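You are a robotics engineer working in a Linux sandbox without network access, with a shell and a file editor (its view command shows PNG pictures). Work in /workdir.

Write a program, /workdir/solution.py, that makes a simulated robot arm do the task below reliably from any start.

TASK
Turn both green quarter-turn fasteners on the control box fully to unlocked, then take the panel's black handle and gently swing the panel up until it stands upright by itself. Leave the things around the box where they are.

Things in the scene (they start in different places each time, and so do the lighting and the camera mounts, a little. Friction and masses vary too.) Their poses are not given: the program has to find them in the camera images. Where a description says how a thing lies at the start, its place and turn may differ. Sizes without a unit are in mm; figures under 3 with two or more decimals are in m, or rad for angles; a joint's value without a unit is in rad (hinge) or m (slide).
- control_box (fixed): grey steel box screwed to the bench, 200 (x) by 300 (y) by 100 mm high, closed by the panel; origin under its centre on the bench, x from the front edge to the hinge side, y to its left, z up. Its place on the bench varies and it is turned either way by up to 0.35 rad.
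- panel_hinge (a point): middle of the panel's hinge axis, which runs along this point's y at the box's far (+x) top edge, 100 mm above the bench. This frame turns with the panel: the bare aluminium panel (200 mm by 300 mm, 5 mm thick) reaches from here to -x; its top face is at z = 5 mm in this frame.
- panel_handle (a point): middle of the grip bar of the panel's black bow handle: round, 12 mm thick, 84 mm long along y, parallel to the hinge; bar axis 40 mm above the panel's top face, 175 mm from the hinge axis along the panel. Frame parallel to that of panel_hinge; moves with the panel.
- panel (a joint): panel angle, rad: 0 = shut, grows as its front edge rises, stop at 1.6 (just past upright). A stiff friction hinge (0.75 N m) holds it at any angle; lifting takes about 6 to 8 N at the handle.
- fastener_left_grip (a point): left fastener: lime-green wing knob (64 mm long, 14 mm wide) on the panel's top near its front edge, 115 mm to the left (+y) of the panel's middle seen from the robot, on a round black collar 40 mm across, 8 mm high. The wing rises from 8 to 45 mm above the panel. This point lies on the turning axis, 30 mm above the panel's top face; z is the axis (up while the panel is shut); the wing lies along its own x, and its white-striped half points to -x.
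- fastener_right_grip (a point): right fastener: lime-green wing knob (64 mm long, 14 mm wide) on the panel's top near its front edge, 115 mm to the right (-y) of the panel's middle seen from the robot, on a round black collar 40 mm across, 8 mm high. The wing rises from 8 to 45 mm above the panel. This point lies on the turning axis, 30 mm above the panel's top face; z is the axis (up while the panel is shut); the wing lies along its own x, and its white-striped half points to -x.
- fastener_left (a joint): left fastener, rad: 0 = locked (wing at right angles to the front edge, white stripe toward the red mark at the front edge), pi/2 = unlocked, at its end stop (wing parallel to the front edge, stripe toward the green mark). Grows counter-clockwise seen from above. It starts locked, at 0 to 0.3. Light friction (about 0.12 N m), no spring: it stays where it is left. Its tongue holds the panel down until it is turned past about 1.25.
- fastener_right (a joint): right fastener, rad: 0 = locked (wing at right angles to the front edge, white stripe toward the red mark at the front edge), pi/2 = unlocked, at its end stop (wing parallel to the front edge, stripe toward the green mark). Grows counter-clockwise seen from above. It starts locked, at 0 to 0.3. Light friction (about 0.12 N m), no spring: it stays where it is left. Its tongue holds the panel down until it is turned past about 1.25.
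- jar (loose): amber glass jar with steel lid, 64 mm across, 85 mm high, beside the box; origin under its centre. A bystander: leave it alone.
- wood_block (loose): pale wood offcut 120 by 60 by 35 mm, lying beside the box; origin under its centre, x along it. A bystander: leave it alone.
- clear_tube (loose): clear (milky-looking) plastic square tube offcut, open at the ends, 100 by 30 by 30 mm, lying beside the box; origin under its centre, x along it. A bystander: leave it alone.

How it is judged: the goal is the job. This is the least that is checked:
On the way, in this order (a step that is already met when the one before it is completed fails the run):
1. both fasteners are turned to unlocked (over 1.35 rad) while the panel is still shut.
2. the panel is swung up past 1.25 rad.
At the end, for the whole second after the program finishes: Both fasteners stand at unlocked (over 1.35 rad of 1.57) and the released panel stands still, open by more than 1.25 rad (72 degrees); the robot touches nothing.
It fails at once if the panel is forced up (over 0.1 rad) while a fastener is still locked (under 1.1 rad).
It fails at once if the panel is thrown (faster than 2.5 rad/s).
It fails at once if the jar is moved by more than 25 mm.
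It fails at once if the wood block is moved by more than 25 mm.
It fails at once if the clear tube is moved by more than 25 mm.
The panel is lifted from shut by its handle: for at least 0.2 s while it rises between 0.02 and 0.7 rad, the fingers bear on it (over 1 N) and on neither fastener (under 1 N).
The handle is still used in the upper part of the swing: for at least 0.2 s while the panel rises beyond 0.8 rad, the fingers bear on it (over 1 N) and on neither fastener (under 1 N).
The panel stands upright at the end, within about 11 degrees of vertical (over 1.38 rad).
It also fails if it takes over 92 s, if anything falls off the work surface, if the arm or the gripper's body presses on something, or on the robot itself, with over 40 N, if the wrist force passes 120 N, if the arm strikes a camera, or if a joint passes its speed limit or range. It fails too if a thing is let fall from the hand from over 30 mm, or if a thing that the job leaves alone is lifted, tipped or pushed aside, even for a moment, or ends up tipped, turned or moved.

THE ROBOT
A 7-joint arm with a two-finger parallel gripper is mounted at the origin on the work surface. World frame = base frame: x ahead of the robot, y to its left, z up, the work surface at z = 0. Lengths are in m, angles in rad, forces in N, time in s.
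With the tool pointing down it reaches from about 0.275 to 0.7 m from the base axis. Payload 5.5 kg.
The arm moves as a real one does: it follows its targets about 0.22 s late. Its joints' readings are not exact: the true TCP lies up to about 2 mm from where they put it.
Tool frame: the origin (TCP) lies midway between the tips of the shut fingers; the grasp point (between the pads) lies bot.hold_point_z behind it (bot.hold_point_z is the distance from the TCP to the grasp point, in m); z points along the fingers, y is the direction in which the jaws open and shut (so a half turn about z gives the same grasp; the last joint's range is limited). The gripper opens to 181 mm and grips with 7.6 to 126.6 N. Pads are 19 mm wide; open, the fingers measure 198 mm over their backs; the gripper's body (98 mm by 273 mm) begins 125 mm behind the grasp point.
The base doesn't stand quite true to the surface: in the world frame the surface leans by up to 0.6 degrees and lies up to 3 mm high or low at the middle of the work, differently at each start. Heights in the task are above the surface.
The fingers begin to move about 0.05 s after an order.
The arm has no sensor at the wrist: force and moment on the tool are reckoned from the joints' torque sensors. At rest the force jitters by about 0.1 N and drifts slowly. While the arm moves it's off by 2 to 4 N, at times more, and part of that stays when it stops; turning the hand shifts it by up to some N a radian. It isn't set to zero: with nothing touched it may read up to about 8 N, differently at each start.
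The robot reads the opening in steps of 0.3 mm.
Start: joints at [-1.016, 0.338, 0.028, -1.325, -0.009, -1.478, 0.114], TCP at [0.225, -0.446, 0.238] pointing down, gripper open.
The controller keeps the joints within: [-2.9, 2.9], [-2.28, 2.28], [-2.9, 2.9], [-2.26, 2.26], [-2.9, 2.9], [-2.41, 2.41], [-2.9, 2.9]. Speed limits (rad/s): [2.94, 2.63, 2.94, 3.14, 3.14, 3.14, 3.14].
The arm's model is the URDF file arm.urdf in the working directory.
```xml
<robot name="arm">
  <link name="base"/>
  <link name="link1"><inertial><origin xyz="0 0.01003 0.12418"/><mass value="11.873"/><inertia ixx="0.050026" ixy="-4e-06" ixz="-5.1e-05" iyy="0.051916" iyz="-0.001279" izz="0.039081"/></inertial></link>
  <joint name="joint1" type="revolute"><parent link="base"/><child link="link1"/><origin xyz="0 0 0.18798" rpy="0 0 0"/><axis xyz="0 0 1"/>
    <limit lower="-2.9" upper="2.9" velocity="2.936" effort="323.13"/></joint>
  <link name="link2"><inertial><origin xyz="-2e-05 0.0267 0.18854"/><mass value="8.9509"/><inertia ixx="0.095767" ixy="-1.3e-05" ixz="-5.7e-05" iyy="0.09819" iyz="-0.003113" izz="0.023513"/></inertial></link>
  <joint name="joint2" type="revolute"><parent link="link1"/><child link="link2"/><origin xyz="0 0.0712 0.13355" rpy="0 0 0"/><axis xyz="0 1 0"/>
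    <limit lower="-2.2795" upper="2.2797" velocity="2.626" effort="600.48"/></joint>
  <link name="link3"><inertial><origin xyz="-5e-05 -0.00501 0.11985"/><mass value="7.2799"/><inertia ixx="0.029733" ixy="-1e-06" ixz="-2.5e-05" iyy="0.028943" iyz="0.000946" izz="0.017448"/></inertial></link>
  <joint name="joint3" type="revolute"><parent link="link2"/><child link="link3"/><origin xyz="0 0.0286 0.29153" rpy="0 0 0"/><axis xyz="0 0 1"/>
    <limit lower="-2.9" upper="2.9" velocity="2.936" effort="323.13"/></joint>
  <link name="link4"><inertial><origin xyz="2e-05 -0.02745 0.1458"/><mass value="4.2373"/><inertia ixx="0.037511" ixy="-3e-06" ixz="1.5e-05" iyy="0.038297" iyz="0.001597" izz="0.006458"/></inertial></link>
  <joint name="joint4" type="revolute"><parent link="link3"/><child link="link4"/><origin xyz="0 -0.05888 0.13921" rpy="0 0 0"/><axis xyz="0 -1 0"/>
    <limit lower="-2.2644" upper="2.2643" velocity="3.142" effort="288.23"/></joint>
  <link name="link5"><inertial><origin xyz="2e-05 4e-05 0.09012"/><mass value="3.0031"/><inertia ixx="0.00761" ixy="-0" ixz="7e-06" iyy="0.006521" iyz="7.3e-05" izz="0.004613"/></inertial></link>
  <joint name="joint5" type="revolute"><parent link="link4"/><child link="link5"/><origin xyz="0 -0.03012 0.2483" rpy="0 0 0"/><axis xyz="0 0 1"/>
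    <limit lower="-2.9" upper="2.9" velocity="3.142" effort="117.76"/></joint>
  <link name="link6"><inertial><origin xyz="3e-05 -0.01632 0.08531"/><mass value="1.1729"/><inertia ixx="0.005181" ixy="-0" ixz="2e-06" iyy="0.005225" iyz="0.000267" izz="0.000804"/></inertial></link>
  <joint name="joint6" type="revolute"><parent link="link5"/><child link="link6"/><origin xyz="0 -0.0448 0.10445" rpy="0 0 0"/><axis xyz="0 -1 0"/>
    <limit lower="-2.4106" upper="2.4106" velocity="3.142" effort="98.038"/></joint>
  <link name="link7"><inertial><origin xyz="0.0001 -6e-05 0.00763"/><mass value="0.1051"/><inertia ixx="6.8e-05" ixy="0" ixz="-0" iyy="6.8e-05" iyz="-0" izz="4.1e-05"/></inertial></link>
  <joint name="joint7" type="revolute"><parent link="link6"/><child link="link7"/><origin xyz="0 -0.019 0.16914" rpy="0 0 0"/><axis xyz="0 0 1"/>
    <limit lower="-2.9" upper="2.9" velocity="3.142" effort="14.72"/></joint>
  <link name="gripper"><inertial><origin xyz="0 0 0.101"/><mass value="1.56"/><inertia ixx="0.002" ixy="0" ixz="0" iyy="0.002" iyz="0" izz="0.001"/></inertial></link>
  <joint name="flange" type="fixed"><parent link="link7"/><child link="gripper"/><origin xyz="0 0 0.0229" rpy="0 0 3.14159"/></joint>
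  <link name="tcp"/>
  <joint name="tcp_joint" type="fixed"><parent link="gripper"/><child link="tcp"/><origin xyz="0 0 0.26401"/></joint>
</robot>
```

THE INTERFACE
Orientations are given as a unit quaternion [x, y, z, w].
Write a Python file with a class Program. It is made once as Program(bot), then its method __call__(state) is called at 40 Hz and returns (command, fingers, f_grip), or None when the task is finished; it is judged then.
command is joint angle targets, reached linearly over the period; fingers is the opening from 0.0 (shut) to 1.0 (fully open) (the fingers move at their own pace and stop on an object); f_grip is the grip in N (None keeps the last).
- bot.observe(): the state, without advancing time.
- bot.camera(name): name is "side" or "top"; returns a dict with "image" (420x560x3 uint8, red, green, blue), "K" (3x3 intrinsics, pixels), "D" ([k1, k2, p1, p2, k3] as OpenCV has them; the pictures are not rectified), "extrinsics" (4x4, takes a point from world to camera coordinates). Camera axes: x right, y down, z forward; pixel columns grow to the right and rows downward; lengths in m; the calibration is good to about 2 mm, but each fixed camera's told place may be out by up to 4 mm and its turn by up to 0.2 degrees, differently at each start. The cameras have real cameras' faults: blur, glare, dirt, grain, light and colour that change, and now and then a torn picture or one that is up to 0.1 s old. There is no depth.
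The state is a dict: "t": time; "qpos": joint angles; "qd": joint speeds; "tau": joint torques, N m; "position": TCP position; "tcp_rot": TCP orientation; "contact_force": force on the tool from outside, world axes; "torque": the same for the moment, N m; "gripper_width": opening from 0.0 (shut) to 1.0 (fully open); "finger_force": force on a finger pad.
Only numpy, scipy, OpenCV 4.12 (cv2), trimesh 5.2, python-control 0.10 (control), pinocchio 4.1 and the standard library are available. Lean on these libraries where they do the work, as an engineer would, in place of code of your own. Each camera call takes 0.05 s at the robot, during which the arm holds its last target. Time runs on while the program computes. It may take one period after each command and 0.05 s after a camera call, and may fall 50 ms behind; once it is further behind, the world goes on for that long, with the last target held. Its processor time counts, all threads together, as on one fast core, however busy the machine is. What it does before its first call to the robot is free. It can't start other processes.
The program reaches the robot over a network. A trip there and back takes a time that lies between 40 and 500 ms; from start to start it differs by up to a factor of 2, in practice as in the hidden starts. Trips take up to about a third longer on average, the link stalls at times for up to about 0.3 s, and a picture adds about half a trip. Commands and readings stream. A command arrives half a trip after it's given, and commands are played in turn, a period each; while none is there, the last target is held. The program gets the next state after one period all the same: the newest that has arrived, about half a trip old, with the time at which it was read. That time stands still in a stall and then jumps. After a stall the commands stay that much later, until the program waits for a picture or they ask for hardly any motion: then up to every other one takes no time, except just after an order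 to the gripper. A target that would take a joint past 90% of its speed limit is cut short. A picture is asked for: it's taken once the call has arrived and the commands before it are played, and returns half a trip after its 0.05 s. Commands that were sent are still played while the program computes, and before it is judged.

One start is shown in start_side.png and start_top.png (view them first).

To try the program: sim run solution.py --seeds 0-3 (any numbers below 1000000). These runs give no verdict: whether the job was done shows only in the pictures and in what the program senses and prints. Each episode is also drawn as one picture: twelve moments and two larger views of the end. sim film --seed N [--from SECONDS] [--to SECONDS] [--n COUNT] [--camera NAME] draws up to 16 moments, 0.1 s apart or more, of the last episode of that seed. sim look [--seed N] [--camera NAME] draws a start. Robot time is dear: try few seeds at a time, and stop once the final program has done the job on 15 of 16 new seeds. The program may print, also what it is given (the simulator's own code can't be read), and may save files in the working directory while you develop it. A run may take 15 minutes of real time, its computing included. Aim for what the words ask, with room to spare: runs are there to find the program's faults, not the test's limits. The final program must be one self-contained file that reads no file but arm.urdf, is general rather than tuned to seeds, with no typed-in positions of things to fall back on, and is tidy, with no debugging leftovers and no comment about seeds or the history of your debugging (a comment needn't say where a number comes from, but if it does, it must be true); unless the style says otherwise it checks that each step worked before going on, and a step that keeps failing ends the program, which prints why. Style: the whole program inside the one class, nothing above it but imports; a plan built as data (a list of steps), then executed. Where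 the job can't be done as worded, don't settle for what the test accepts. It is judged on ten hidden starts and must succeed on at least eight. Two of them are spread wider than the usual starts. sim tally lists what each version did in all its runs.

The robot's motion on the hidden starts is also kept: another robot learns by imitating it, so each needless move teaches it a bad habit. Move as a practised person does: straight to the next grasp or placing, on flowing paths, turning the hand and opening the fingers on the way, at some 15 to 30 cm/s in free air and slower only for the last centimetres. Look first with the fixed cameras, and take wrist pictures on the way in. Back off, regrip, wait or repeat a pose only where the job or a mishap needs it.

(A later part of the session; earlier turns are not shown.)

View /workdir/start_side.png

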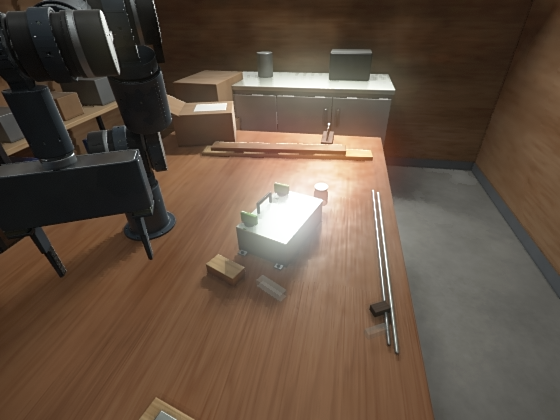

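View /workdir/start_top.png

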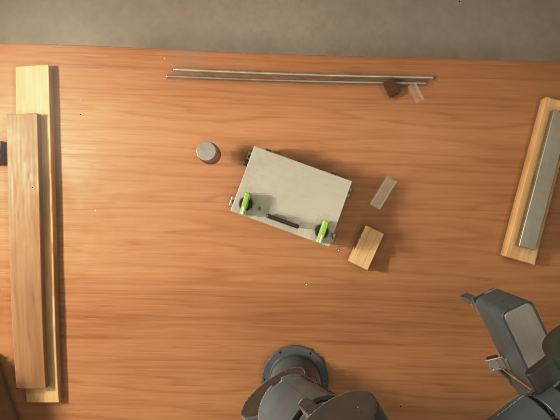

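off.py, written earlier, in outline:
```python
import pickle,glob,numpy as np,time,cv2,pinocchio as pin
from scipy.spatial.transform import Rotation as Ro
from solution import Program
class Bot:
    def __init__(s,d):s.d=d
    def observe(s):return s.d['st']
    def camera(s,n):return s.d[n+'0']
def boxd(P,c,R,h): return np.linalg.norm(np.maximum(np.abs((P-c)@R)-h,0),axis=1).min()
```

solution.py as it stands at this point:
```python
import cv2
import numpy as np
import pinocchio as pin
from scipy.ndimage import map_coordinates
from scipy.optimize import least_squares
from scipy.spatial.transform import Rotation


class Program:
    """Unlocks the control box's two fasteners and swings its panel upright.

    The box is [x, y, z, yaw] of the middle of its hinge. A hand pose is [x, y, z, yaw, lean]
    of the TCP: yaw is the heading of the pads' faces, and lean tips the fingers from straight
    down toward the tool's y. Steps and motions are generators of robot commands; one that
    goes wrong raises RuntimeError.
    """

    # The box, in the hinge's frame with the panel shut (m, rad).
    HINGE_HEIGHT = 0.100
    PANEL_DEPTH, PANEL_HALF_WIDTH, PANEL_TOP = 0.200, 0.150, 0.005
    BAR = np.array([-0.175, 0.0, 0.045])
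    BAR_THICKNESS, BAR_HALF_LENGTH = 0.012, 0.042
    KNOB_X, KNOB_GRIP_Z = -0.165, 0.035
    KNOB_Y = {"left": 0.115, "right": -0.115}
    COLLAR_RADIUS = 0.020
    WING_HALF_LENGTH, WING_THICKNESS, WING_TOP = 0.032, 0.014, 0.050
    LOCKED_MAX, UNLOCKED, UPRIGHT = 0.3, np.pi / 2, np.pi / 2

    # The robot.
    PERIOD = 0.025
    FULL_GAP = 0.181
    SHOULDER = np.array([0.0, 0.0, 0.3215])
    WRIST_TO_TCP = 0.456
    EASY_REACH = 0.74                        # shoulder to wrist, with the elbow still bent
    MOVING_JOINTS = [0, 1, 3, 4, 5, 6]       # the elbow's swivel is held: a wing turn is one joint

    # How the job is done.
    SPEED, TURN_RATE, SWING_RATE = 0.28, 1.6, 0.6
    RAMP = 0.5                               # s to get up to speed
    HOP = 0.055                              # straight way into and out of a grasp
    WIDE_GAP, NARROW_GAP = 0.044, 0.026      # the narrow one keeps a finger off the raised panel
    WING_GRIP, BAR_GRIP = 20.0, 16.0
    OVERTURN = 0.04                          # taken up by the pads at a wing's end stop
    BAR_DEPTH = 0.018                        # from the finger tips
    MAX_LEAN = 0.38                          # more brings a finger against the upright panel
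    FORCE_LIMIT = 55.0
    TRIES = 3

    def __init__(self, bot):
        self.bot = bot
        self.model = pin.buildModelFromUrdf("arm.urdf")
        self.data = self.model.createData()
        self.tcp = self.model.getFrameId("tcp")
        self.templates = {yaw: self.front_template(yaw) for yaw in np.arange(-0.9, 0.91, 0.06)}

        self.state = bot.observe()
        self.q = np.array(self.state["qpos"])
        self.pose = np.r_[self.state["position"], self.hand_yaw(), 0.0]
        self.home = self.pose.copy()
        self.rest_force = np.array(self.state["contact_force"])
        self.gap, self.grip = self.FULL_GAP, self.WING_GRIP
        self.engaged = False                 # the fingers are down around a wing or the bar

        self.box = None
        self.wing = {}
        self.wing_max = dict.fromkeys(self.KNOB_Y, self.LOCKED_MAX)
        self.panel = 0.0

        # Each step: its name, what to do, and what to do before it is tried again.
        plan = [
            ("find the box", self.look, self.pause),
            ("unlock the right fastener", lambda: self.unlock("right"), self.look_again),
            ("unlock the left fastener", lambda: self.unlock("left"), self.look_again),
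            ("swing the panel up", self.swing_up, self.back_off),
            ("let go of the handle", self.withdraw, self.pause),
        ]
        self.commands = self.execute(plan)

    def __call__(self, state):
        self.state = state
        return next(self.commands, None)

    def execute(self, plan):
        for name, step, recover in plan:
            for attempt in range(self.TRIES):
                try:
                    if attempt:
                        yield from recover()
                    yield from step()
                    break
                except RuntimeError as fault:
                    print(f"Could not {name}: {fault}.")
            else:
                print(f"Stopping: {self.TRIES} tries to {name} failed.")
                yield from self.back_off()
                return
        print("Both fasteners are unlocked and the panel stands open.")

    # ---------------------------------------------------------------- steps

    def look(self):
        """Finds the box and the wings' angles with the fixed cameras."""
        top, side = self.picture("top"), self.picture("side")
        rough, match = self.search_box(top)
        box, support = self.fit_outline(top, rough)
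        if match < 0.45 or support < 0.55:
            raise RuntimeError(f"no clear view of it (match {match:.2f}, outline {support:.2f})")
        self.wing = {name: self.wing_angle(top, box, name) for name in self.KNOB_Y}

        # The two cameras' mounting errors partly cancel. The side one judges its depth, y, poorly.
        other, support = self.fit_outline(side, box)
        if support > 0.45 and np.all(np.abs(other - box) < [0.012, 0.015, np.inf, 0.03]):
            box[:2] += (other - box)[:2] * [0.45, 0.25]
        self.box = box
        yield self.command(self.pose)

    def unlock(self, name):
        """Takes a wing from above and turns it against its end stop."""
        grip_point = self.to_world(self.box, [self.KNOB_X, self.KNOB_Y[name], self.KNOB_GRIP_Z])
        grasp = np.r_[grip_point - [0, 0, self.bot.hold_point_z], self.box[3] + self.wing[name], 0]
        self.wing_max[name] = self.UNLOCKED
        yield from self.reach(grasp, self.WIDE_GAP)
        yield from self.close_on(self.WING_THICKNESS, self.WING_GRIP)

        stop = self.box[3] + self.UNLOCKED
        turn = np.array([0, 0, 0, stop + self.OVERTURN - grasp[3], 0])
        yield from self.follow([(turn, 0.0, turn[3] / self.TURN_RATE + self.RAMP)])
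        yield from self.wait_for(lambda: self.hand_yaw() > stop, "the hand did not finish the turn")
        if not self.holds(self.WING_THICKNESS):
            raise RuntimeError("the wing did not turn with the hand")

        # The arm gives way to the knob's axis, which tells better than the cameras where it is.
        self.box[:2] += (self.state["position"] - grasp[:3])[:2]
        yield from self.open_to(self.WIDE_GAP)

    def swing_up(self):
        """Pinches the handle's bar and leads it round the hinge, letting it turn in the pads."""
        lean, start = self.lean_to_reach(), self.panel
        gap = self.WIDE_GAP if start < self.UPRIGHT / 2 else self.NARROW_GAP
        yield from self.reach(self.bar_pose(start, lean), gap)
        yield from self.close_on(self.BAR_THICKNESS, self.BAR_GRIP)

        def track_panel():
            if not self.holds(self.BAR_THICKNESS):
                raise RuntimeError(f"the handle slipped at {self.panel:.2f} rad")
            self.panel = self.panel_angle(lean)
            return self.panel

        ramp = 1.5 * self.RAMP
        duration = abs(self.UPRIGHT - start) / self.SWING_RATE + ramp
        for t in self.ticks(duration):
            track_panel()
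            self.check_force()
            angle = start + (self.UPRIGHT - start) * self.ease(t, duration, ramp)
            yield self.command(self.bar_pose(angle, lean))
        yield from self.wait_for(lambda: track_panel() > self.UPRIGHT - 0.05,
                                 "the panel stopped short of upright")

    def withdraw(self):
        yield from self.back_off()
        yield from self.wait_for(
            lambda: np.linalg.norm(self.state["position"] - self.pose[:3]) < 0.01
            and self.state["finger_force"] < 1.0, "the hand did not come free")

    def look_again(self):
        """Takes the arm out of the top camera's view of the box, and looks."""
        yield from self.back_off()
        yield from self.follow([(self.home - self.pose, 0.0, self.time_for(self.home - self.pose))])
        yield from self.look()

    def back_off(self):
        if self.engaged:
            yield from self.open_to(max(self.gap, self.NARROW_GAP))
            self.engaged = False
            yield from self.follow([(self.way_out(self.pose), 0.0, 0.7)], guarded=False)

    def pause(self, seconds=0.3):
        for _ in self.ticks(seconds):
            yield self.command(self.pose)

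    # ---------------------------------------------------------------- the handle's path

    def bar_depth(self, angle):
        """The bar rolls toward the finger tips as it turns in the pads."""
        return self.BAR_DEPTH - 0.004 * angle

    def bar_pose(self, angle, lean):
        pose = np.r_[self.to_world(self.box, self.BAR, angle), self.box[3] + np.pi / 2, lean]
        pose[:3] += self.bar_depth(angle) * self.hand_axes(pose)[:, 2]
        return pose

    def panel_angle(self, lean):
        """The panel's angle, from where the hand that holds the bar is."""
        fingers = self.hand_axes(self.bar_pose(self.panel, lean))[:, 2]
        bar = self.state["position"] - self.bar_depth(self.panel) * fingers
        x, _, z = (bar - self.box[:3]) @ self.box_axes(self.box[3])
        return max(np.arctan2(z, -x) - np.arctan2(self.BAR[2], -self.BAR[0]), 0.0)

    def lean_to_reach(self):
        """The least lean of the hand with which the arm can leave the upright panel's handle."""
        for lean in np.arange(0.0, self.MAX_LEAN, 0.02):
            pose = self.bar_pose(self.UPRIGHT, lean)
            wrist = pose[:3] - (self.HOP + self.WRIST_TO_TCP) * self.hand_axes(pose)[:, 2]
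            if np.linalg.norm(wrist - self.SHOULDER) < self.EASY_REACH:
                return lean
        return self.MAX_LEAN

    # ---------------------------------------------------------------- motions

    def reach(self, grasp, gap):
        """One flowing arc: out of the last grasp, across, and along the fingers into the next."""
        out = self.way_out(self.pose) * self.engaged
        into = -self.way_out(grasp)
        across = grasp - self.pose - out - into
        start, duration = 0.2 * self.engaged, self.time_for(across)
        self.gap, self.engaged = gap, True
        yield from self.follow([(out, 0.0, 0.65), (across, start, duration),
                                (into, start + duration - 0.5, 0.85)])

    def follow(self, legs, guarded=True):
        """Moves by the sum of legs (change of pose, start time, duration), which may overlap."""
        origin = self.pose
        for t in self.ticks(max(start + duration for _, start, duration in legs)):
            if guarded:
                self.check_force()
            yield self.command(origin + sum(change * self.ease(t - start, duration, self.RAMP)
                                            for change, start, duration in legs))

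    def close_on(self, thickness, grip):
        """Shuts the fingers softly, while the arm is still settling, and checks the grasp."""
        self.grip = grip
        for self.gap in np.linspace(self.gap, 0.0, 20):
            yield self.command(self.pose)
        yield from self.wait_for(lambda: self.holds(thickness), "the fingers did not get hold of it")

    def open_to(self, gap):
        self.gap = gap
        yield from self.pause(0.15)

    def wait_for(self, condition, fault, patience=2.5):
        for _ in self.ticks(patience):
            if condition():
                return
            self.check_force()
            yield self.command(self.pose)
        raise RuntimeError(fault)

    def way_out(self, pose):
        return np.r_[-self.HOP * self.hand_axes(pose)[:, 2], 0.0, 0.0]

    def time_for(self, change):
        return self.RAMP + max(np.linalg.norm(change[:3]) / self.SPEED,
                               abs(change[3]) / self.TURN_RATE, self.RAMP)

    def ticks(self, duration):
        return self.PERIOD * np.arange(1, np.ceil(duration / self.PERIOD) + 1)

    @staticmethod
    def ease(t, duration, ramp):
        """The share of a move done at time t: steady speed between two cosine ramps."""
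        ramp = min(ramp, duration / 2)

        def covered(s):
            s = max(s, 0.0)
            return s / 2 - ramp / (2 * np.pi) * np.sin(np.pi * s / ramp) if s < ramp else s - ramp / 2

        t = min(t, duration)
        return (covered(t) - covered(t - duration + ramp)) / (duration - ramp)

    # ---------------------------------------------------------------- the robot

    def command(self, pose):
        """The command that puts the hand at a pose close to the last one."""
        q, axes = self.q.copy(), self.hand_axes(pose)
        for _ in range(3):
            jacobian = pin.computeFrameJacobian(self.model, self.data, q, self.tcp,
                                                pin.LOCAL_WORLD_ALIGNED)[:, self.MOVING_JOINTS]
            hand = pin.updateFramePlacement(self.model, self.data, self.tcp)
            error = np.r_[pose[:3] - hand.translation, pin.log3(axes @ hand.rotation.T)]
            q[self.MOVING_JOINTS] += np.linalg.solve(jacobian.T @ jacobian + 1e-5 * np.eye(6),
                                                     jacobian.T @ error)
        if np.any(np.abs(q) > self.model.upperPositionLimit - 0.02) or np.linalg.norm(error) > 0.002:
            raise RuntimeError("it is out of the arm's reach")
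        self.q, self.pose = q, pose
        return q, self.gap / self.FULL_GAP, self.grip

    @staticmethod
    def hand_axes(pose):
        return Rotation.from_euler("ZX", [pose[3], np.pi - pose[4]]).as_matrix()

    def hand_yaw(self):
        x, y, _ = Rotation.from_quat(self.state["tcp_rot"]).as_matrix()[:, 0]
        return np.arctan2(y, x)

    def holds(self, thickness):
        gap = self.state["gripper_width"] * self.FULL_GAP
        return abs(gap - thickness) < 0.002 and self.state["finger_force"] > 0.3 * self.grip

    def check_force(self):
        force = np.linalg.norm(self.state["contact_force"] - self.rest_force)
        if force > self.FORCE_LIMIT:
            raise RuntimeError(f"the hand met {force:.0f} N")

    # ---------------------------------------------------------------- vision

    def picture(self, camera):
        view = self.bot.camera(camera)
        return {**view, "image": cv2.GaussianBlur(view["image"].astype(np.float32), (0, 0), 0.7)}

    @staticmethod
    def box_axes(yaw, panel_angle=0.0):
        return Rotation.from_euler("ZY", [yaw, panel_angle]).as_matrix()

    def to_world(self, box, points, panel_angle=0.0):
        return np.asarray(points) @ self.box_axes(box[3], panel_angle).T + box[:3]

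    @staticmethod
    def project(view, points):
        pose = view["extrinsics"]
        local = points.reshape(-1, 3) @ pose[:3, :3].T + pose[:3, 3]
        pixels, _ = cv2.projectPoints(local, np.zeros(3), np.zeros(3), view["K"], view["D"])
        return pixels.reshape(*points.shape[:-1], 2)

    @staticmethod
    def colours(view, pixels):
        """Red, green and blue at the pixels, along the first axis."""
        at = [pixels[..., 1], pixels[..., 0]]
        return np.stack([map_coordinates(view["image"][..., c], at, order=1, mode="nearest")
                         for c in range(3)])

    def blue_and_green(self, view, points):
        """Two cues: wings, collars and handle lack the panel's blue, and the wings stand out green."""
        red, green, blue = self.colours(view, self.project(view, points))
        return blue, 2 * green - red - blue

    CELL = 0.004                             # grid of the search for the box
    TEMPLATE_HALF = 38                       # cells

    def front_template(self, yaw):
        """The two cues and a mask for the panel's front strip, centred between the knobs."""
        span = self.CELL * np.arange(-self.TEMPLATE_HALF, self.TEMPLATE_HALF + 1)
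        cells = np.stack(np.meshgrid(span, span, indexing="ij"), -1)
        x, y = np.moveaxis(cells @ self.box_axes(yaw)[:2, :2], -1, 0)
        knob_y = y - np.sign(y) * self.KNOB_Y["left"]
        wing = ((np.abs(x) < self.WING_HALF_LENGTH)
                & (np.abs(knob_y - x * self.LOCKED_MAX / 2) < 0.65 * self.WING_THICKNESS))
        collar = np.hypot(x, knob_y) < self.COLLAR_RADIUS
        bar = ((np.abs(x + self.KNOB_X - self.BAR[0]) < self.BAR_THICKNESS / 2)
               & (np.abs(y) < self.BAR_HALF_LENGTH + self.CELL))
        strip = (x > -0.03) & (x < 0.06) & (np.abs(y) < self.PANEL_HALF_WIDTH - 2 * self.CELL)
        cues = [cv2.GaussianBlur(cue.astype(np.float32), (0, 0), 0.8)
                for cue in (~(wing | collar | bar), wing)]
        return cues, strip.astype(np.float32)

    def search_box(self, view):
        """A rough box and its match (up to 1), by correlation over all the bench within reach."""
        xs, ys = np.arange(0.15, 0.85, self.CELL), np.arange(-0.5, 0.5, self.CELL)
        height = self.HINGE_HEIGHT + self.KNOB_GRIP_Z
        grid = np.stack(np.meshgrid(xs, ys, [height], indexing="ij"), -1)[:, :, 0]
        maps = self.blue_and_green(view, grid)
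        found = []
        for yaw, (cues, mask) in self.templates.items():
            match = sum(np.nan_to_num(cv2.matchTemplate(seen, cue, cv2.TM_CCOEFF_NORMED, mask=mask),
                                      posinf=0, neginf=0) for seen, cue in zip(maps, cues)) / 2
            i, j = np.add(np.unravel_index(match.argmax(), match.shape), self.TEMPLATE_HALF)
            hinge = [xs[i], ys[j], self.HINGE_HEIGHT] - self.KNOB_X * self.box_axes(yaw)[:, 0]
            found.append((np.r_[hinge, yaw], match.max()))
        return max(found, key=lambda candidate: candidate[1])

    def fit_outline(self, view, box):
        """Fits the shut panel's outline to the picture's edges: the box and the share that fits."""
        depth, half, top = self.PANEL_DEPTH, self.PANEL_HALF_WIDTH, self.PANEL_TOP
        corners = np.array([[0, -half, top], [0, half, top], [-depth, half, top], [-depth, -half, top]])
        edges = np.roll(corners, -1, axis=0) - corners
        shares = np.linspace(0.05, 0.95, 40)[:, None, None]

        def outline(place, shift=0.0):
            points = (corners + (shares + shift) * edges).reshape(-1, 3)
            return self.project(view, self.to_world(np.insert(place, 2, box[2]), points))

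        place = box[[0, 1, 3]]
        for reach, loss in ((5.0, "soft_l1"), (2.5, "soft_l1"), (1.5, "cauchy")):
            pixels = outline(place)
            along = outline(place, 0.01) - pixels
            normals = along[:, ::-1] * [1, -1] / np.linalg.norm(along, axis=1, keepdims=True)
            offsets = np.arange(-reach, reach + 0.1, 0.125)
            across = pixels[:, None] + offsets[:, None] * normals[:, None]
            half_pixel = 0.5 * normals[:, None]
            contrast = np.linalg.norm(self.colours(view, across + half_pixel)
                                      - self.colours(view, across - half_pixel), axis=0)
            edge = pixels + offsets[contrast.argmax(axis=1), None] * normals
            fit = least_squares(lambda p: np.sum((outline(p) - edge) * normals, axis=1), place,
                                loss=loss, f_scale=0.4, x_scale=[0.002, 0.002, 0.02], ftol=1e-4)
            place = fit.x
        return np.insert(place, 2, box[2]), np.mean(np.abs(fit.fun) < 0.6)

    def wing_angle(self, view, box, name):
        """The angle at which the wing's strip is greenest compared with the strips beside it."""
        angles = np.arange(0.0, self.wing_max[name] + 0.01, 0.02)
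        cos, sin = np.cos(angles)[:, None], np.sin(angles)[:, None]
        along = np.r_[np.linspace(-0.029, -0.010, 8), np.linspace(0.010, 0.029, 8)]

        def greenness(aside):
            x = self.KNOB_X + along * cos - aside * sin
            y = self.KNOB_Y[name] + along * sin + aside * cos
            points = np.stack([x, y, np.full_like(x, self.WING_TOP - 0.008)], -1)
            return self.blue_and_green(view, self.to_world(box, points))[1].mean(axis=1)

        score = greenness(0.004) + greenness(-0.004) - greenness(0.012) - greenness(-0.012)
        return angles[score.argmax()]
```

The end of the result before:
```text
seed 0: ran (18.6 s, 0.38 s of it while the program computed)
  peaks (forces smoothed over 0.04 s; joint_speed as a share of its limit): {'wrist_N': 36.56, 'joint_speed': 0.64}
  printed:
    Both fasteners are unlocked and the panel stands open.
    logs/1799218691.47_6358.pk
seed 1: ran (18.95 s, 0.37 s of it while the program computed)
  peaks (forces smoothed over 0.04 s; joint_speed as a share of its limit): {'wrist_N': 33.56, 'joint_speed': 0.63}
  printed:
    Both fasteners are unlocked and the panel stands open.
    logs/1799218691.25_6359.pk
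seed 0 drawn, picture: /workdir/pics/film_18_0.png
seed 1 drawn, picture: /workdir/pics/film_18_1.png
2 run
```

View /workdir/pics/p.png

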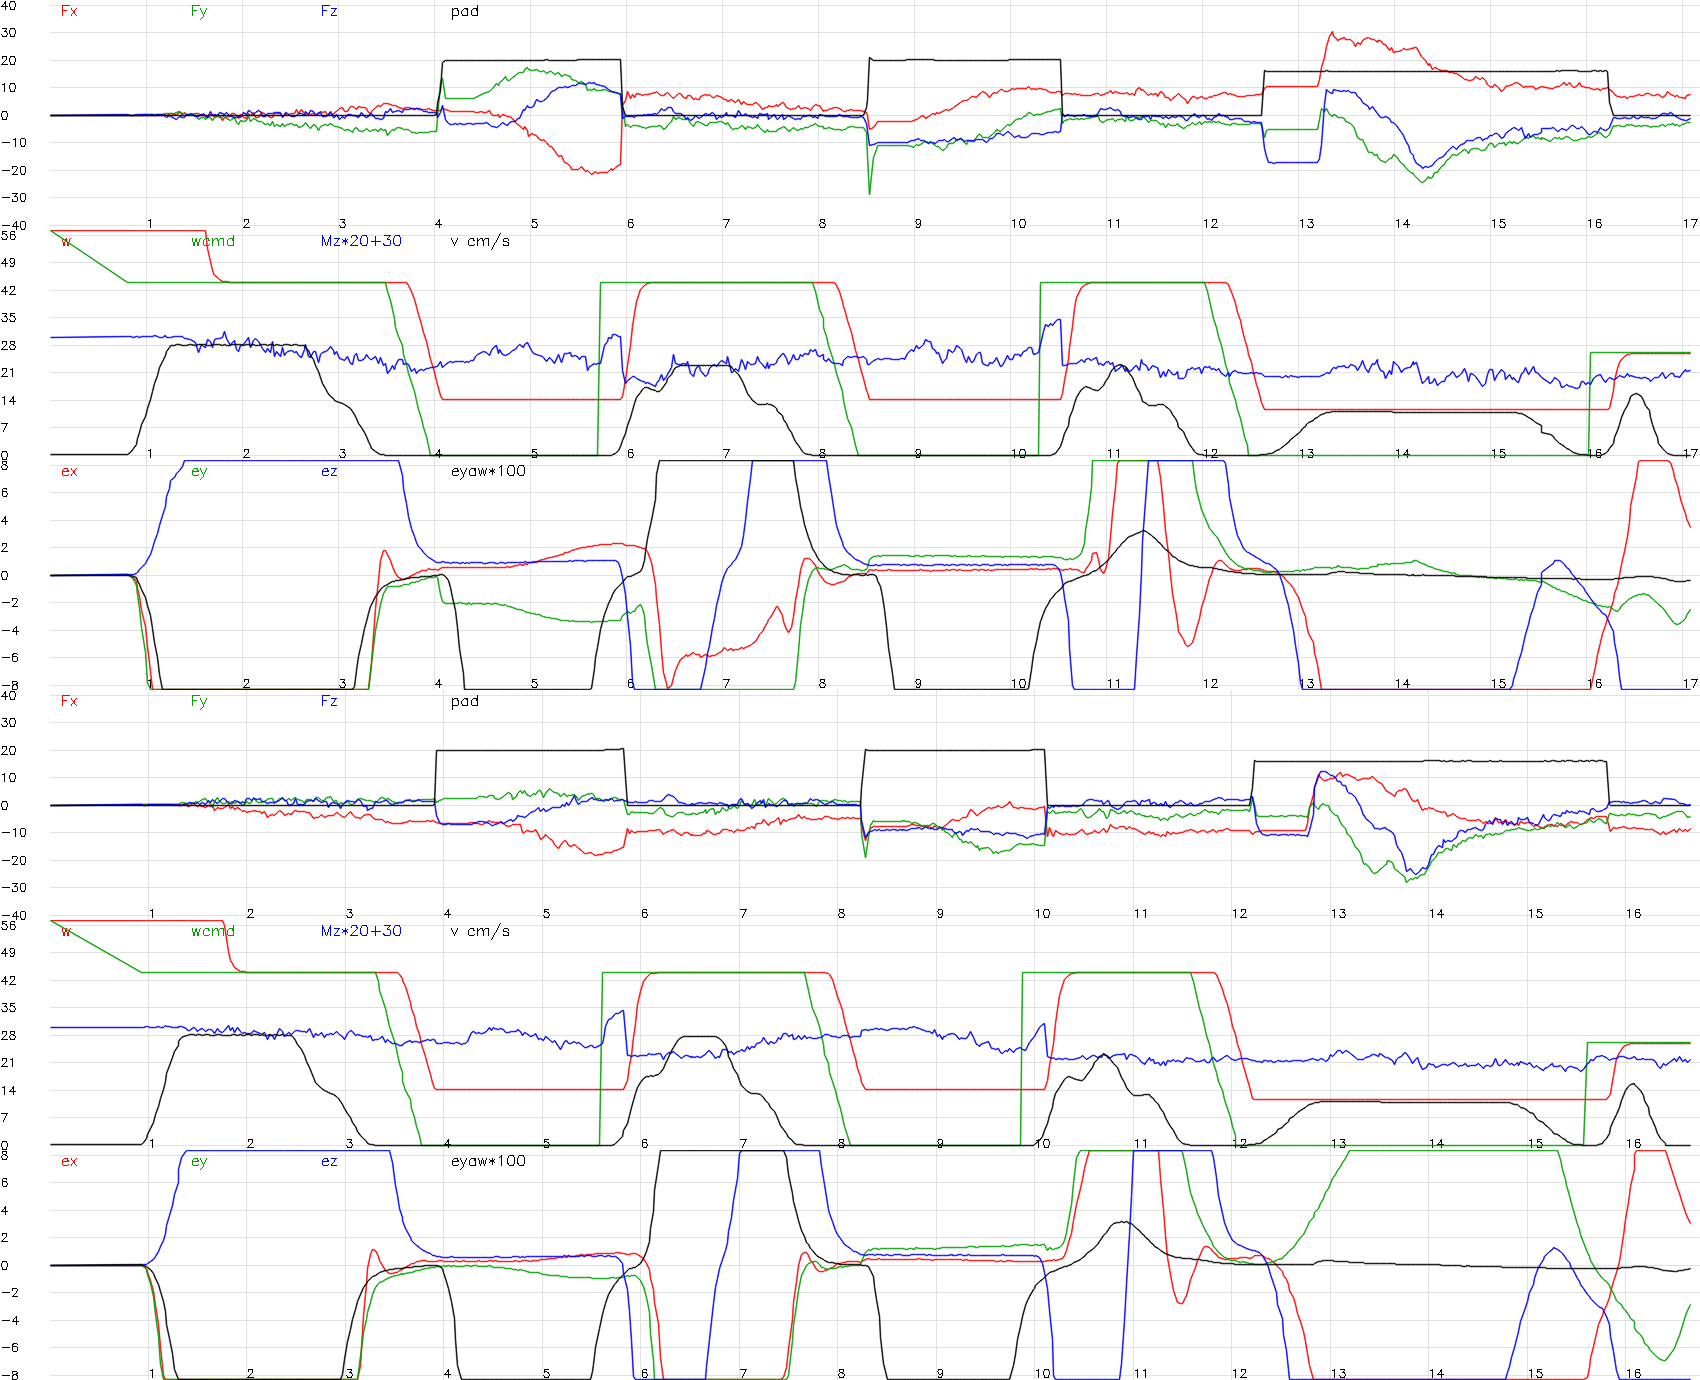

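```bash
cd /workdir; cat > sw.py <<'E'
import sys,pickle,numpy as np
from scipy.spatial.transform import Rotation as Ro
np.set_printoptions(precision=1,suppress=True,linewidth=200)
for f in sys.argv[1:]:
  d=pickle.load(open(f,'rb'));L=d['log'];b=d['box'];B=Ro.from_euler('z',b[3]).as_matrix()
  I=[i for i,l in enumerate(L) if l[0]['finger_force']>5 and l[0]['gripper_width']*181<13];F0=L[I[0]-5][0]['contact_force']
  for i in I[::6]+I[-1:]:
    s=L[i][0];R=Ro.from_quat(s['tcp_rot']).as_matrix();a=0
    for _ in range(3):
        x,y,z=(s['position']-(.018-.004*a)*R[:,2]-b[:3])@B;ph=np.arctan2(z,-x);a=ph-np.arctan2(45,175)
    F=(s['contact_force']-F0)@B
    print(f"{s['t']:.2f} a={a:.3f} dr={np.hypot(x,z)*1e3-180.7:.1f} y={y*1e3:.1f} Frad={-F[0]*np.cos(ph)+F[2]*np.sin(ph):.0f} Ftan={F[0]*np.sin(ph)+F[2]*np.cos(ph):.0f} Fy={F[1]:.0f}",s['qd']*100,s['tau'])
E
python sw.py logs/*
```

View /workdir/pics/film_18_1.png

```text
12.65 a=0.005 dr=-0.0 y=0.2 Frad=9 Ftan=6 Fy=2 [-0.   0.2  0.   0.2 -0.4  0.4  0. ] [-18.2  -7.5  -6.    4.1  -8.8   6.2   1.3]
12.80 a=0.005 dr=-0.1 y=0.2 Frad=9 Ftan=12 Fy=3 [-0. -0. -0.  0. -0.  0. -0.] [-18.2  -4.6  -6.    2.3  -9.    6.7   1.3]
12.94 a=0.005 dr=-0.0 y=0.2 Frad=9 Ftan=12 Fy=3 [-0.  -0.1  0.1 -0.1 -0.1  0.1  0.1] [-18.3  -4.8  -5.9   2.5  -8.9   6.7   1.4]
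13.08 a=0.005 dr=-0.0 y=0.2 Frad=9 Ftan=12 Fy=3 [-0.   0.   0.   0.1 -0.  -0.   0. ] [-19.5 -10.2  -6.    9.9  -8.2   4.    1.1]
13.24 a=0.005 dr=0.0 y=0.1 Frad=-1 Ftan=10 Fy=10 [-0.4  0.2  0.2  1.4  0.3 -2.   0. ] [-22.  -32.9  -6.1  43.7  -4.8  -7.9  -0.2]
13.39 a=0.025 dr=0.0 y=-0.1 Frad=-9 Ftan=-8 Fy=20 [ -1.   -0.    0.   14.8   3.1 -17.7  -6.1] [-29.7 -68.8  -5.8  46.4  -1.   -9.4  -0.6]
13.54 a=0.072 dr=-0.1 y=-0.3 Frad=-6 Ftan=-9 Fy=20 [ -2.9  -1.9   0.   23.    4.6 -26.1  -8.4] [-28.8 -79.2  -6.1  49.9  -1.9  -7.8  -0.7]
13.69 a=0.146 dr=-0.1 y=-0.6 Frad=2 Ftan=-10 Fy=20 [ -3.8  -0.6   0.   29.1   5.8 -30.  -10.3] [-29.8 -68.5  -6.1  53.1  -3.3  -4.7  -0.6]
13.82 a=0.223 dr=-0.1 y=-0.6 Frad=7 Ftan=-11 Fy=20 [ -4.6   0.   -0.1  32.5   5.  -30.2 -11. ] [-30.3 -40.9  -6.3  55.4  -4.2  -2.6  -0.6]
13.99 a=0.337 dr=0.0 y=-0.6 Frad=7 Ftan=-8 Fy=15 [ -5.5   4.   -0.   35.8   4.2 -28.8 -11. ] [-28.1   7.1  -5.4  54.9  -3.3  -1.9  -0.7]
14.14 a=0.426 dr=0.1 y=-0.6 Frad=17 Ftan=-9 Fy=17 [ -5.6   9.4   0.   37.4   4.3 -28.8 -10.8] [-29.6  -0.8  -6.2  56.1  -4.2   0.1  -0.6]
14.29 a=0.513 dr=-0.0 y=-0.9 Frad=25 Ftan=-10 Fy=14 [ -6.1  11.9  -0.1  39.2   2.6 -26.5 -10.7] [-29.6   0.6  -6.2  57.2  -3.7   2.4  -0.5]
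14.44 a=0.607 dr=-0.5 y=-1.4 Frad=20 Ftan=-10 Fy=10 [ -6.5  14.6  -0.1  40.6   2.5 -24.3 -10.3] [-26.6  -0.3  -6.5  56.5  -2.3   1.8  -0.4]
14.60 a=0.706 dr=-1.2 y=-1.6 Frad=12 Ftan=-8 Fy=9 [ -6.4  17.5  -0.1  41.9   2.4 -23.3 -10. ] [-24.7  -3.9  -7.1  55.3  -1.    0.2  -0.5]
14.75 a=0.799 dr=-1.6 y=-1.9 Frad=9 Ftan=-8 Fy=6 [ -6.3  19.6   0.   42.8   2.1 -22.2  -9.5] [-23.1  -6.7  -6.8  55.4  -0.3  -0.2  -0.5]
14.89 a=0.886 dr=-2.0 y=-2.0 Frad=7 Ftan=-9 Fy=6 [ -6.1  21.4  -0.   43.7   1.9 -21.3  -9.2] [-23.3  -9.2  -7.7  55.7   0.   -0.2  -0.4]
15.04 a=0.978 dr=-2.2 y=-2.2 Frad=5 Ftan=-8 Fy=4 [ -5.9  23.3   0.   44.6   1.8 -20.3  -8.8] [-21.8 -12.1  -7.2  55.8   0.7  -0.3  -0.4]
15.20 a=1.075 dr=-2.4 y=-2.3 Frad=3 Ftan=-6 Fy=4 [ -5.7  25.   -0.1  45.1   1.6 -19.3  -8.3] [-21.4 -15.4  -7.7  55.3   0.8  -0.7  -0.5]
15.34 a=1.162 dr=-2.6 y=-2.3 Frad=3 Ftan=-6 Fy=3 [ -5.4  26.4  -0.1  45.8   1.4 -18.5  -8. ] [-20.9 -18.1  -7.8  55.1   1.2  -1.   -0.5]
15.49 a=1.255 dr=-2.5 y=-2.4 Frad=3 Ftan=-6 Fy=3 [ -5.1  27.6   0.1  46.3   1.2 -17.7  -7.5] [-20.7 -19.9  -8.1  54.3   1.3  -1.1  -0.5]
15.65 a=1.351 dr=-2.7 y=-2.4 Frad=0 Ftan=-6 Fy=3 [ -4.6  28.4   0.1  45.1   0.9 -16.6  -6.7] [-20.5 -28.9  -8.6  53.6   1.4  -0.9  -0.4]
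15.79 a=1.429 dr=-3.3 y=-2.4 Frad=1 Ftan=-5 Fy=4 [ -3.5  23.6   0.1  36.    0.9 -12.1  -5.2] [-20.4 -47.2  -9.2  49.2   1.2  -1.5  -0.4]
15.94 a=1.492 dr=-3.5 y=-2.4 Frad=-1 Ftan=-5 Fy=3 [-2.6 18.4 -0.  28.4  0.6 -9.5 -3.9] [-20.5 -47.9  -9.4  48.8   1.2  -1.1  -0.4]
16.09 a=1.538 dr=-3.5 y=-2.3 Frad=1 Ftan=-5 Fy=2 [-1.5 11.5  0.  17.2  0.3 -5.6 -2.4] [-19.2 -56.4  -8.9  45.4   1.5  -1.3  -0.4]
16.22 a=1.558 dr=-3.6 y=-2.5 Frad=0 Ftan=-5 Fy=3 [-0.6  5.4  0.   8.   0.2 -3.1 -1.1] [-20.  -55.9  -9.1  46.    1.4  -1.2  -0.3]
12.21 a=0.006 dr=-0.2 y=0.3 Frad=-4 Ftan=1 Fy=-1 [-0.3  0.5 -0.6  0.6 -4.2  6.1  0.3] [-10.9 -14.3   2.7   6.8  -7.2   7.7   1.2]
12.35 a=0.006 dr=-0.4 y=0.2 Frad=9 Ftan=10 Fy=-0 [-0.  0.  0. -0. -0. -0. -0.] [-11.3 -11.4   2.8   4.9  -6.5   7.7   1.3]
12.51 a=0.006 dr=-0.4 y=0.3 Frad=9 Ftan=10 Fy=-0 [-0.  -0.   0.   0.1  0.   0.  -0. ] [-11.3 -11.6   2.7   5.   -6.5   7.9   1.3]
12.64 a=0.006 dr=-0.4 y=0.3 Frad=9 Ftan=10 Fy=-0 [ 0.  -0.  -0.1 -0.  -0.   0.   0. ] [-12.5 -15.9   2.6  10.8  -5.9   5.8   1.1]
12.79 a=0.006 dr=-0.4 y=0.2 Frad=5 Ftan=10 Fy=8 [-0.4  0.   0.2  0.3  0.  -1.  -0. ] [-14.9 -35.6   2.5  40.2  -1.8  -3.6  -0.2]
12.95 a=0.021 dr=-0.3 y=0.0 Frad=-7 Ftan=-7 Fy=18 [ -1.4   0.    0.   13.8   4.7 -16.1  -7.9] [-21.7 -73.9   3.3  49.3   1.9  -8.   -0.5]
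13.10 a=0.065 dr=-0.3 y=-0.2 Frad=-0 Ftan=-8 Fy=21 [ -3.3  -2.2   0.   21.5   6.4 -25.1 -11.7] [-23.7 -86.2   2.5  52.1  -0.3  -6.5  -0.5]
13.25 a=0.137 dr=-0.3 y=-0.4 Frad=10 Ftan=-9 Fy=19 [ -4.7  -1.5   0.   28.1   8.  -29.1 -14.4] [-25.3 -74.6   3.4  56.2  -2.1  -2.9  -0.5]
13.39 a=0.215 dr=-0.2 y=-0.5 Frad=21 Ftan=-8 Fy=19 [ -6.    0.   -0.   31.8   7.3 -29.9 -15.2] [-27.2 -56.5   3.1  58.1  -3.7  -0.3  -0.6]
13.56 a=0.327 dr=0.1 y=-0.6 Frad=20 Ftan=-9 Fy=15 [ -7.3   1.6  -0.1  35.1   5.5 -28.1 -15.3] [-25.2   1.2   3.   58.6  -2.5   0.9  -0.4]
13.69 a=0.412 dr=0.3 y=-0.6 Frad=27 Ftan=-8 Fy=14 [ -7.6   7.6  -0.   36.7   6.3 -28.2 -15.2] [-24.9  -0.2   3.2  58.   -2.7   2.1  -0.6]
13.86 a=0.509 dr=0.1 y=-1.0 Frad=36 Ftan=-8 Fy=11 [ -8.5  11.   -0.1  38.6   4.1 -25.8 -14.8] [-24.9  -1.1   2.7  58.   -1.9   4.1  -0.4]
13.99 a=0.593 dr=-0.5 y=-1.3 Frad=30 Ftan=-9 Fy=8 [ -8.9  13.3  -0.   40.    3.9 -23.8 -14.6] [-22.1  -2.2   2.2  57.6  -0.6   3.6  -0.5]
14.15 a=0.693 dr=-1.2 y=-1.5 Frad=19 Ftan=-9 Fy=7 [ -8.9  16.3   0.1  41.1   3.7 -22.7 -14. ] [-19.5  -7.    2.2  57.2   0.8   1.9  -0.6]
14.30 a=0.786 dr=-1.7 y=-1.8 Frad=14 Ftan=-9 Fy=5 [ -8.9  18.4   0.   42.1   3.5 -21.8 -13.6] [-17.5  -9.6   2.5  57.4   2.    1.7  -0.5]
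14.44 a=0.873 dr=-2.0 y=-1.9 Frad=12 Ftan=-8 Fy=4 [ -8.6  20.1  -0.   42.8   3.  -20.5 -13.1] [-16.2 -12.3   2.5  56.9   2.9   1.   -0.5]
14.60 a=0.970 dr=-2.2 y=-2.0 Frad=9 Ftan=-8 Fy=3 [ -8.4  22.3  -0.1  43.7   2.9 -19.6 -12.5] [-15.2 -15.4   2.3  57.2   3.4   0.9  -0.5]
14.75 a=1.062 dr=-2.3 y=-2.1 Frad=9 Ftan=-9 Fy=3 [ -8.2  23.9  -0.   44.7   2.6 -19.1 -12. ] [-14.9 -18.4   1.6  57.2   3.4   0.7  -0.4]
14.90 a=1.154 dr=-2.5 y=-2.2 Frad=8 Ftan=-8 Fy=3 [ -7.9  25.5   0.   45.2   2.5 -18.2 -11.3] [-14.2 -20.7   1.2  56.4   4.    0.2  -0.5]
15.06 a=1.251 dr=-2.6 y=-2.2 Frad=7 Ftan=-9 Fy=2 [ -7.3  27.    0.   45.9   2.1 -17.3 -10.7] [-13.4 -23.8   1.3  56.7   4.2   0.5  -0.4]
15.21 a=1.343 dr=-2.7 y=-2.2 Frad=6 Ftan=-7 Fy=1 [ -6.9  27.8   0.   45.1   2.  -16.3  -9.9] [-12.6 -29.5   1.1  54.6   4.6   0.3  -0.5]
15.36 a=1.428 dr=-3.0 y=-2.2 Frad=2 Ftan=-7 Fy=2 [ -5.7  25.5  -0.   39.5   1.6 -13.8  -8.2] [-11.9 -45.2   0.1  52.4   4.3   0.2  -0.5]
15.51 a=1.497 dr=-3.6 y=-2.1 Frad=2 Ftan=-8 Fy=3 [-3.9 19.  -0.  29.   1.  -9.6 -5.7] [-11.7 -58.1  -0.2  49.6   4.    0.3  -0.4]
15.64 a=1.539 dr=-3.8 y=-2.2 Frad=1 Ftan=-5 Fy=5 [-2.2 11.6 -0.  17.5  0.5 -5.6 -3.3] [-12.1 -63.2  -1.   47.3   3.9  -1.   -0.4]
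15.80 a=1.562 dr=-3.8 y=-2.1 Frad=0 Ftan=-6 Fy=5 [-0.7  4.1  0.   6.4  0.3 -2.4 -1.3] [-13.2 -59.8  -1.5  48.9   3.4  -0.3  -0.5]
15.80 a=1.562 dr=-3.8 y=-2.1 Frad=0 Ftan=-6 Fy=5 [-0.7  4.1  0.   6.4  0.3 -2.4 -1.3] [-13.2 -59.8  -1.5  48.9   3.4  -0.3  -0.5]
```

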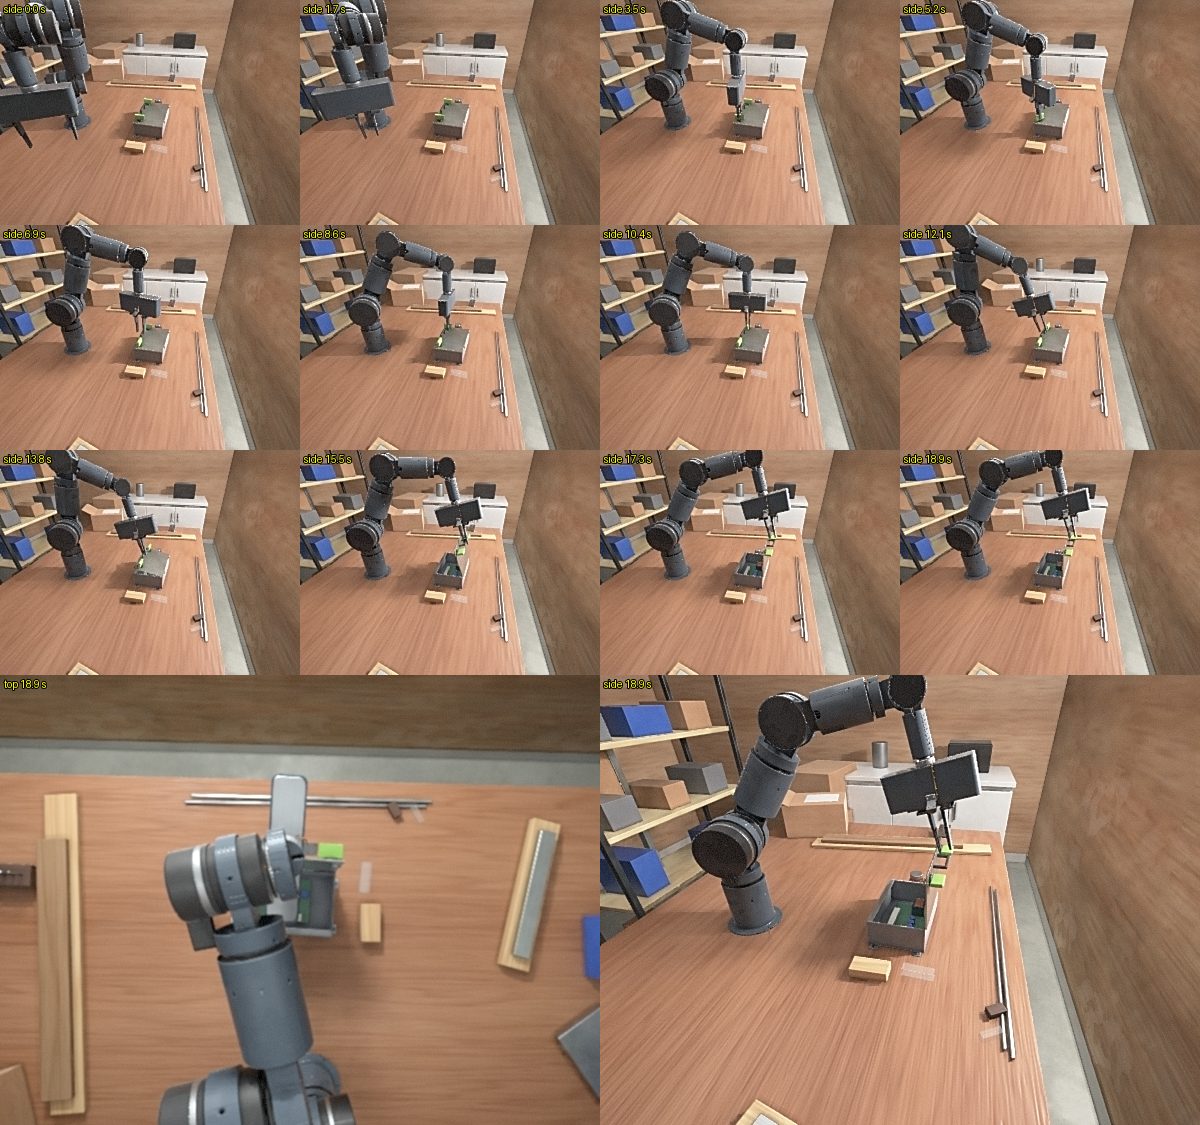

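```bash
cd /workdir; sed -i 's/FORCE_LIMIT = 55.0/FORCE_LIMIT = 65.0/' solution.py
cat > stress.py <<'E'
from off import *
rng=np.random.default_rng(0);import collections
res=collections.defaultdict(list)
for f in fs:
  d=pickle.load(open(f,'rb'));p=Program(Bot(d));v=p.picture('top');b,_=p.fit_outline(v,p.search_box(v)[0]);w0=[p.wing_angle(v,b,k) for k in p.KNOB_Y];im0=d['top0']['image'].astype('f4')
  yy,xx=np.mgrid[:420,:560]
  for kind in('dirt','glare','blur','dark','tear','bright'):
   for r in range(2):
    c=p.project(v,p.to_world(b,np.array([[-.165,rng.choice([-.115,0,.115]),.03]])))[0]+rng.normal(0,5,2);g=lambda s:np.exp(-((xx-c[0])**2+(yy-c[1])**2)/2/s**2)[...,None]
    im={'dirt':lambda:im0*(1-.85*g(14))+.85*g(14)*np.array([70,60,50]),'glare':lambda:im0+200*g(35),'blur':lambda:cv2.GaussianBlur(im0,(0,0),2),'dark':lambda:im0*.2+rng.normal(0,5,im0.shape),'bright':lambda:im0*1.5+20+rng.normal(0,8,im0.shape),
        'tear':lambda:np.where((yy>c[1]-rng.uniform(0,50))[...,None],np.roll(im0,rng.integers(3,12),1),im0)}[kind]()
    d['top0']['image']=im.clip(0,255).astype('uint8');u=p.picture('top');r_,m=p.search_box(u);bb,s=p.fit_outline(u,r_);w=[p.wing_angle(u,bb,k) for k in p.KNOB_Y]
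    res[kind].append((m,s,np.linalg.norm(p.to_world(bb,[-.165,-.115,0])-p.to_world(b,[-.165,-.115,0]))*1e3,abs(bb[3]-b[3]),abs(np.subtract(w,w0)).max()))
for k,r in res.items():
    r=np.array(r);ok=(r[:,0]>=.45)&(r[:,1]>=.55);print(k,'accepted',ok.sum(),'/',len(r),'worst accepted',r[ok,2:].max(0),'\n',r[~ok|(r[:,2]>3)])
E
python stress.py
cat > inj.py <<'E'

_B2=Program
class Program(_B2):
    n=0; slipped=False
    def holds(s,th):
        if th==s.WING_THICKNESS and s.n==0 and s.state['position'][1]>s.box[1] and s.pose[3]>s.box[3]+1.5:
            s.n=1; return False
        if th==s.BAR_THICKNESS and s.panel>0.6 and not s.slipped:
            s.slipped=True; return False
        return super().holds(th)
    def search_box(s,v):
        r=super().search_box(v); print('match',r); return r
    def wing_angle(s,*a):
        r=super().wing_angle(*a); print('wing',a[2],r); return r
E
rm logs/*; cat solution.py inj.py wrap.py > dev.py; sim run dev.py --seeds 2; python plot.py logs/*
```

View /workdir/pics/p.png

```text
dirt accepted 28 / 28 worst accepted [0.361 0.001 0.04 ] 
 []
glare accepted 25 / 28 worst accepted [1.145 0.004 0.3  ] 
 [[  0.417   0.6     0.163   0.002   0.22 ]
 [  0.5     0.487 172.073   0.395   0.14 ]
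 [  0.54    0.487 164.319   0.418   0.14 ]]
blur accepted 28 / 28 worst accepted [0.693 0.003 0.08 ] 
 []
dark accepted 28 / 28 worst accepted [0.256 0.002 0.22 ] 
 []
tear accepted 26 / 28 worst accepted [31.043  0.009  0.3  ] 
 [[ 0.709  0.519 28.736  0.015  0.06 ]
 [ 0.869  0.569 24.66   0.009  0.02 ]
 [ 0.867  0.662 22.054  0.004  0.02 ]
 [ 0.791  0.831 19.317  0.002  0.   ]
 [ 0.785  0.756  8.021  0.002  0.   ]
 [ 0.796  0.669 14.525  0.003  0.02 ]
 [ 0.759  0.65  23.18   0.002  0.   ]
 [ 0.84   0.912 22.953  0.     0.02 ]
 [ 0.772  0.787  8.193  0.002  0.02 ]
 [ 0.712  0.394 24.729  0.001  0.   ]
 [ 0.821  0.7   31.043  0.     0.02 ]
 [ 0.831  0.588 16.877  0.002  0.   ]
 [ 0.768  0.613 16.21   0.002  0.02 ]
 [ 0.771  0.637 13.41   0.001  0.02 ]
 [ 0.836  0.656 16.643  0.001  0.   ]
 [ 0.82   0.856 10.987  0.     0.   ]
 [ 0.782  0.575 30.616  0.006  0.   ]
 [ 0.819  0.588 30.792  0.005  0.02 ]]
bright accepted 24 / 28 worst accepted [0.737 0.002 0.18 ] 
 [[  0.434   0.406   1.126   0.006   0.22 ]
 [  0.433   0.444   0.839   0.006   0.22 ]
 [  0.449   0.544 256.453   0.068   0.24 ]
 [  0.458   0.525 270.343   0.589   0.16 ]]
seed 2: ran (35.02 s, 0.67 s of it while the program computed)
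  peaks (forces smoothed over 0.04 s; joint_speed as a share of its limit): {'wrist_N': 49.12, 'joint_speed': 0.7}
  printed:
    match (array([ 0.60270309, -0.03810594,  0.1       ,  0.06      ]), np.float32(0.7854644))
    wing left 0.3
    wing right 0.2
    Could not unlock the left fastener: the wing did not turn with the hand.
    match (array([ 0.60270309, -0.03410594,  0.1       ,  0.06      ]), np.float32(0.5236983))
    wing left 1.58
    wing right 1.56
    Could not swing the panel up: the handle slipped at 0.61 rad.
    Could not swing the panel up: the fingers did not get hold of it.
    Could not swing the panel up: the fingers did not get hold of it.
    Stopping: 3 tries to swing the panel up failed.
    logs/1799218820.75_7909.pk
seed 2 drawn, picture: /workdir/pics/film_19_2.png
1 run
```

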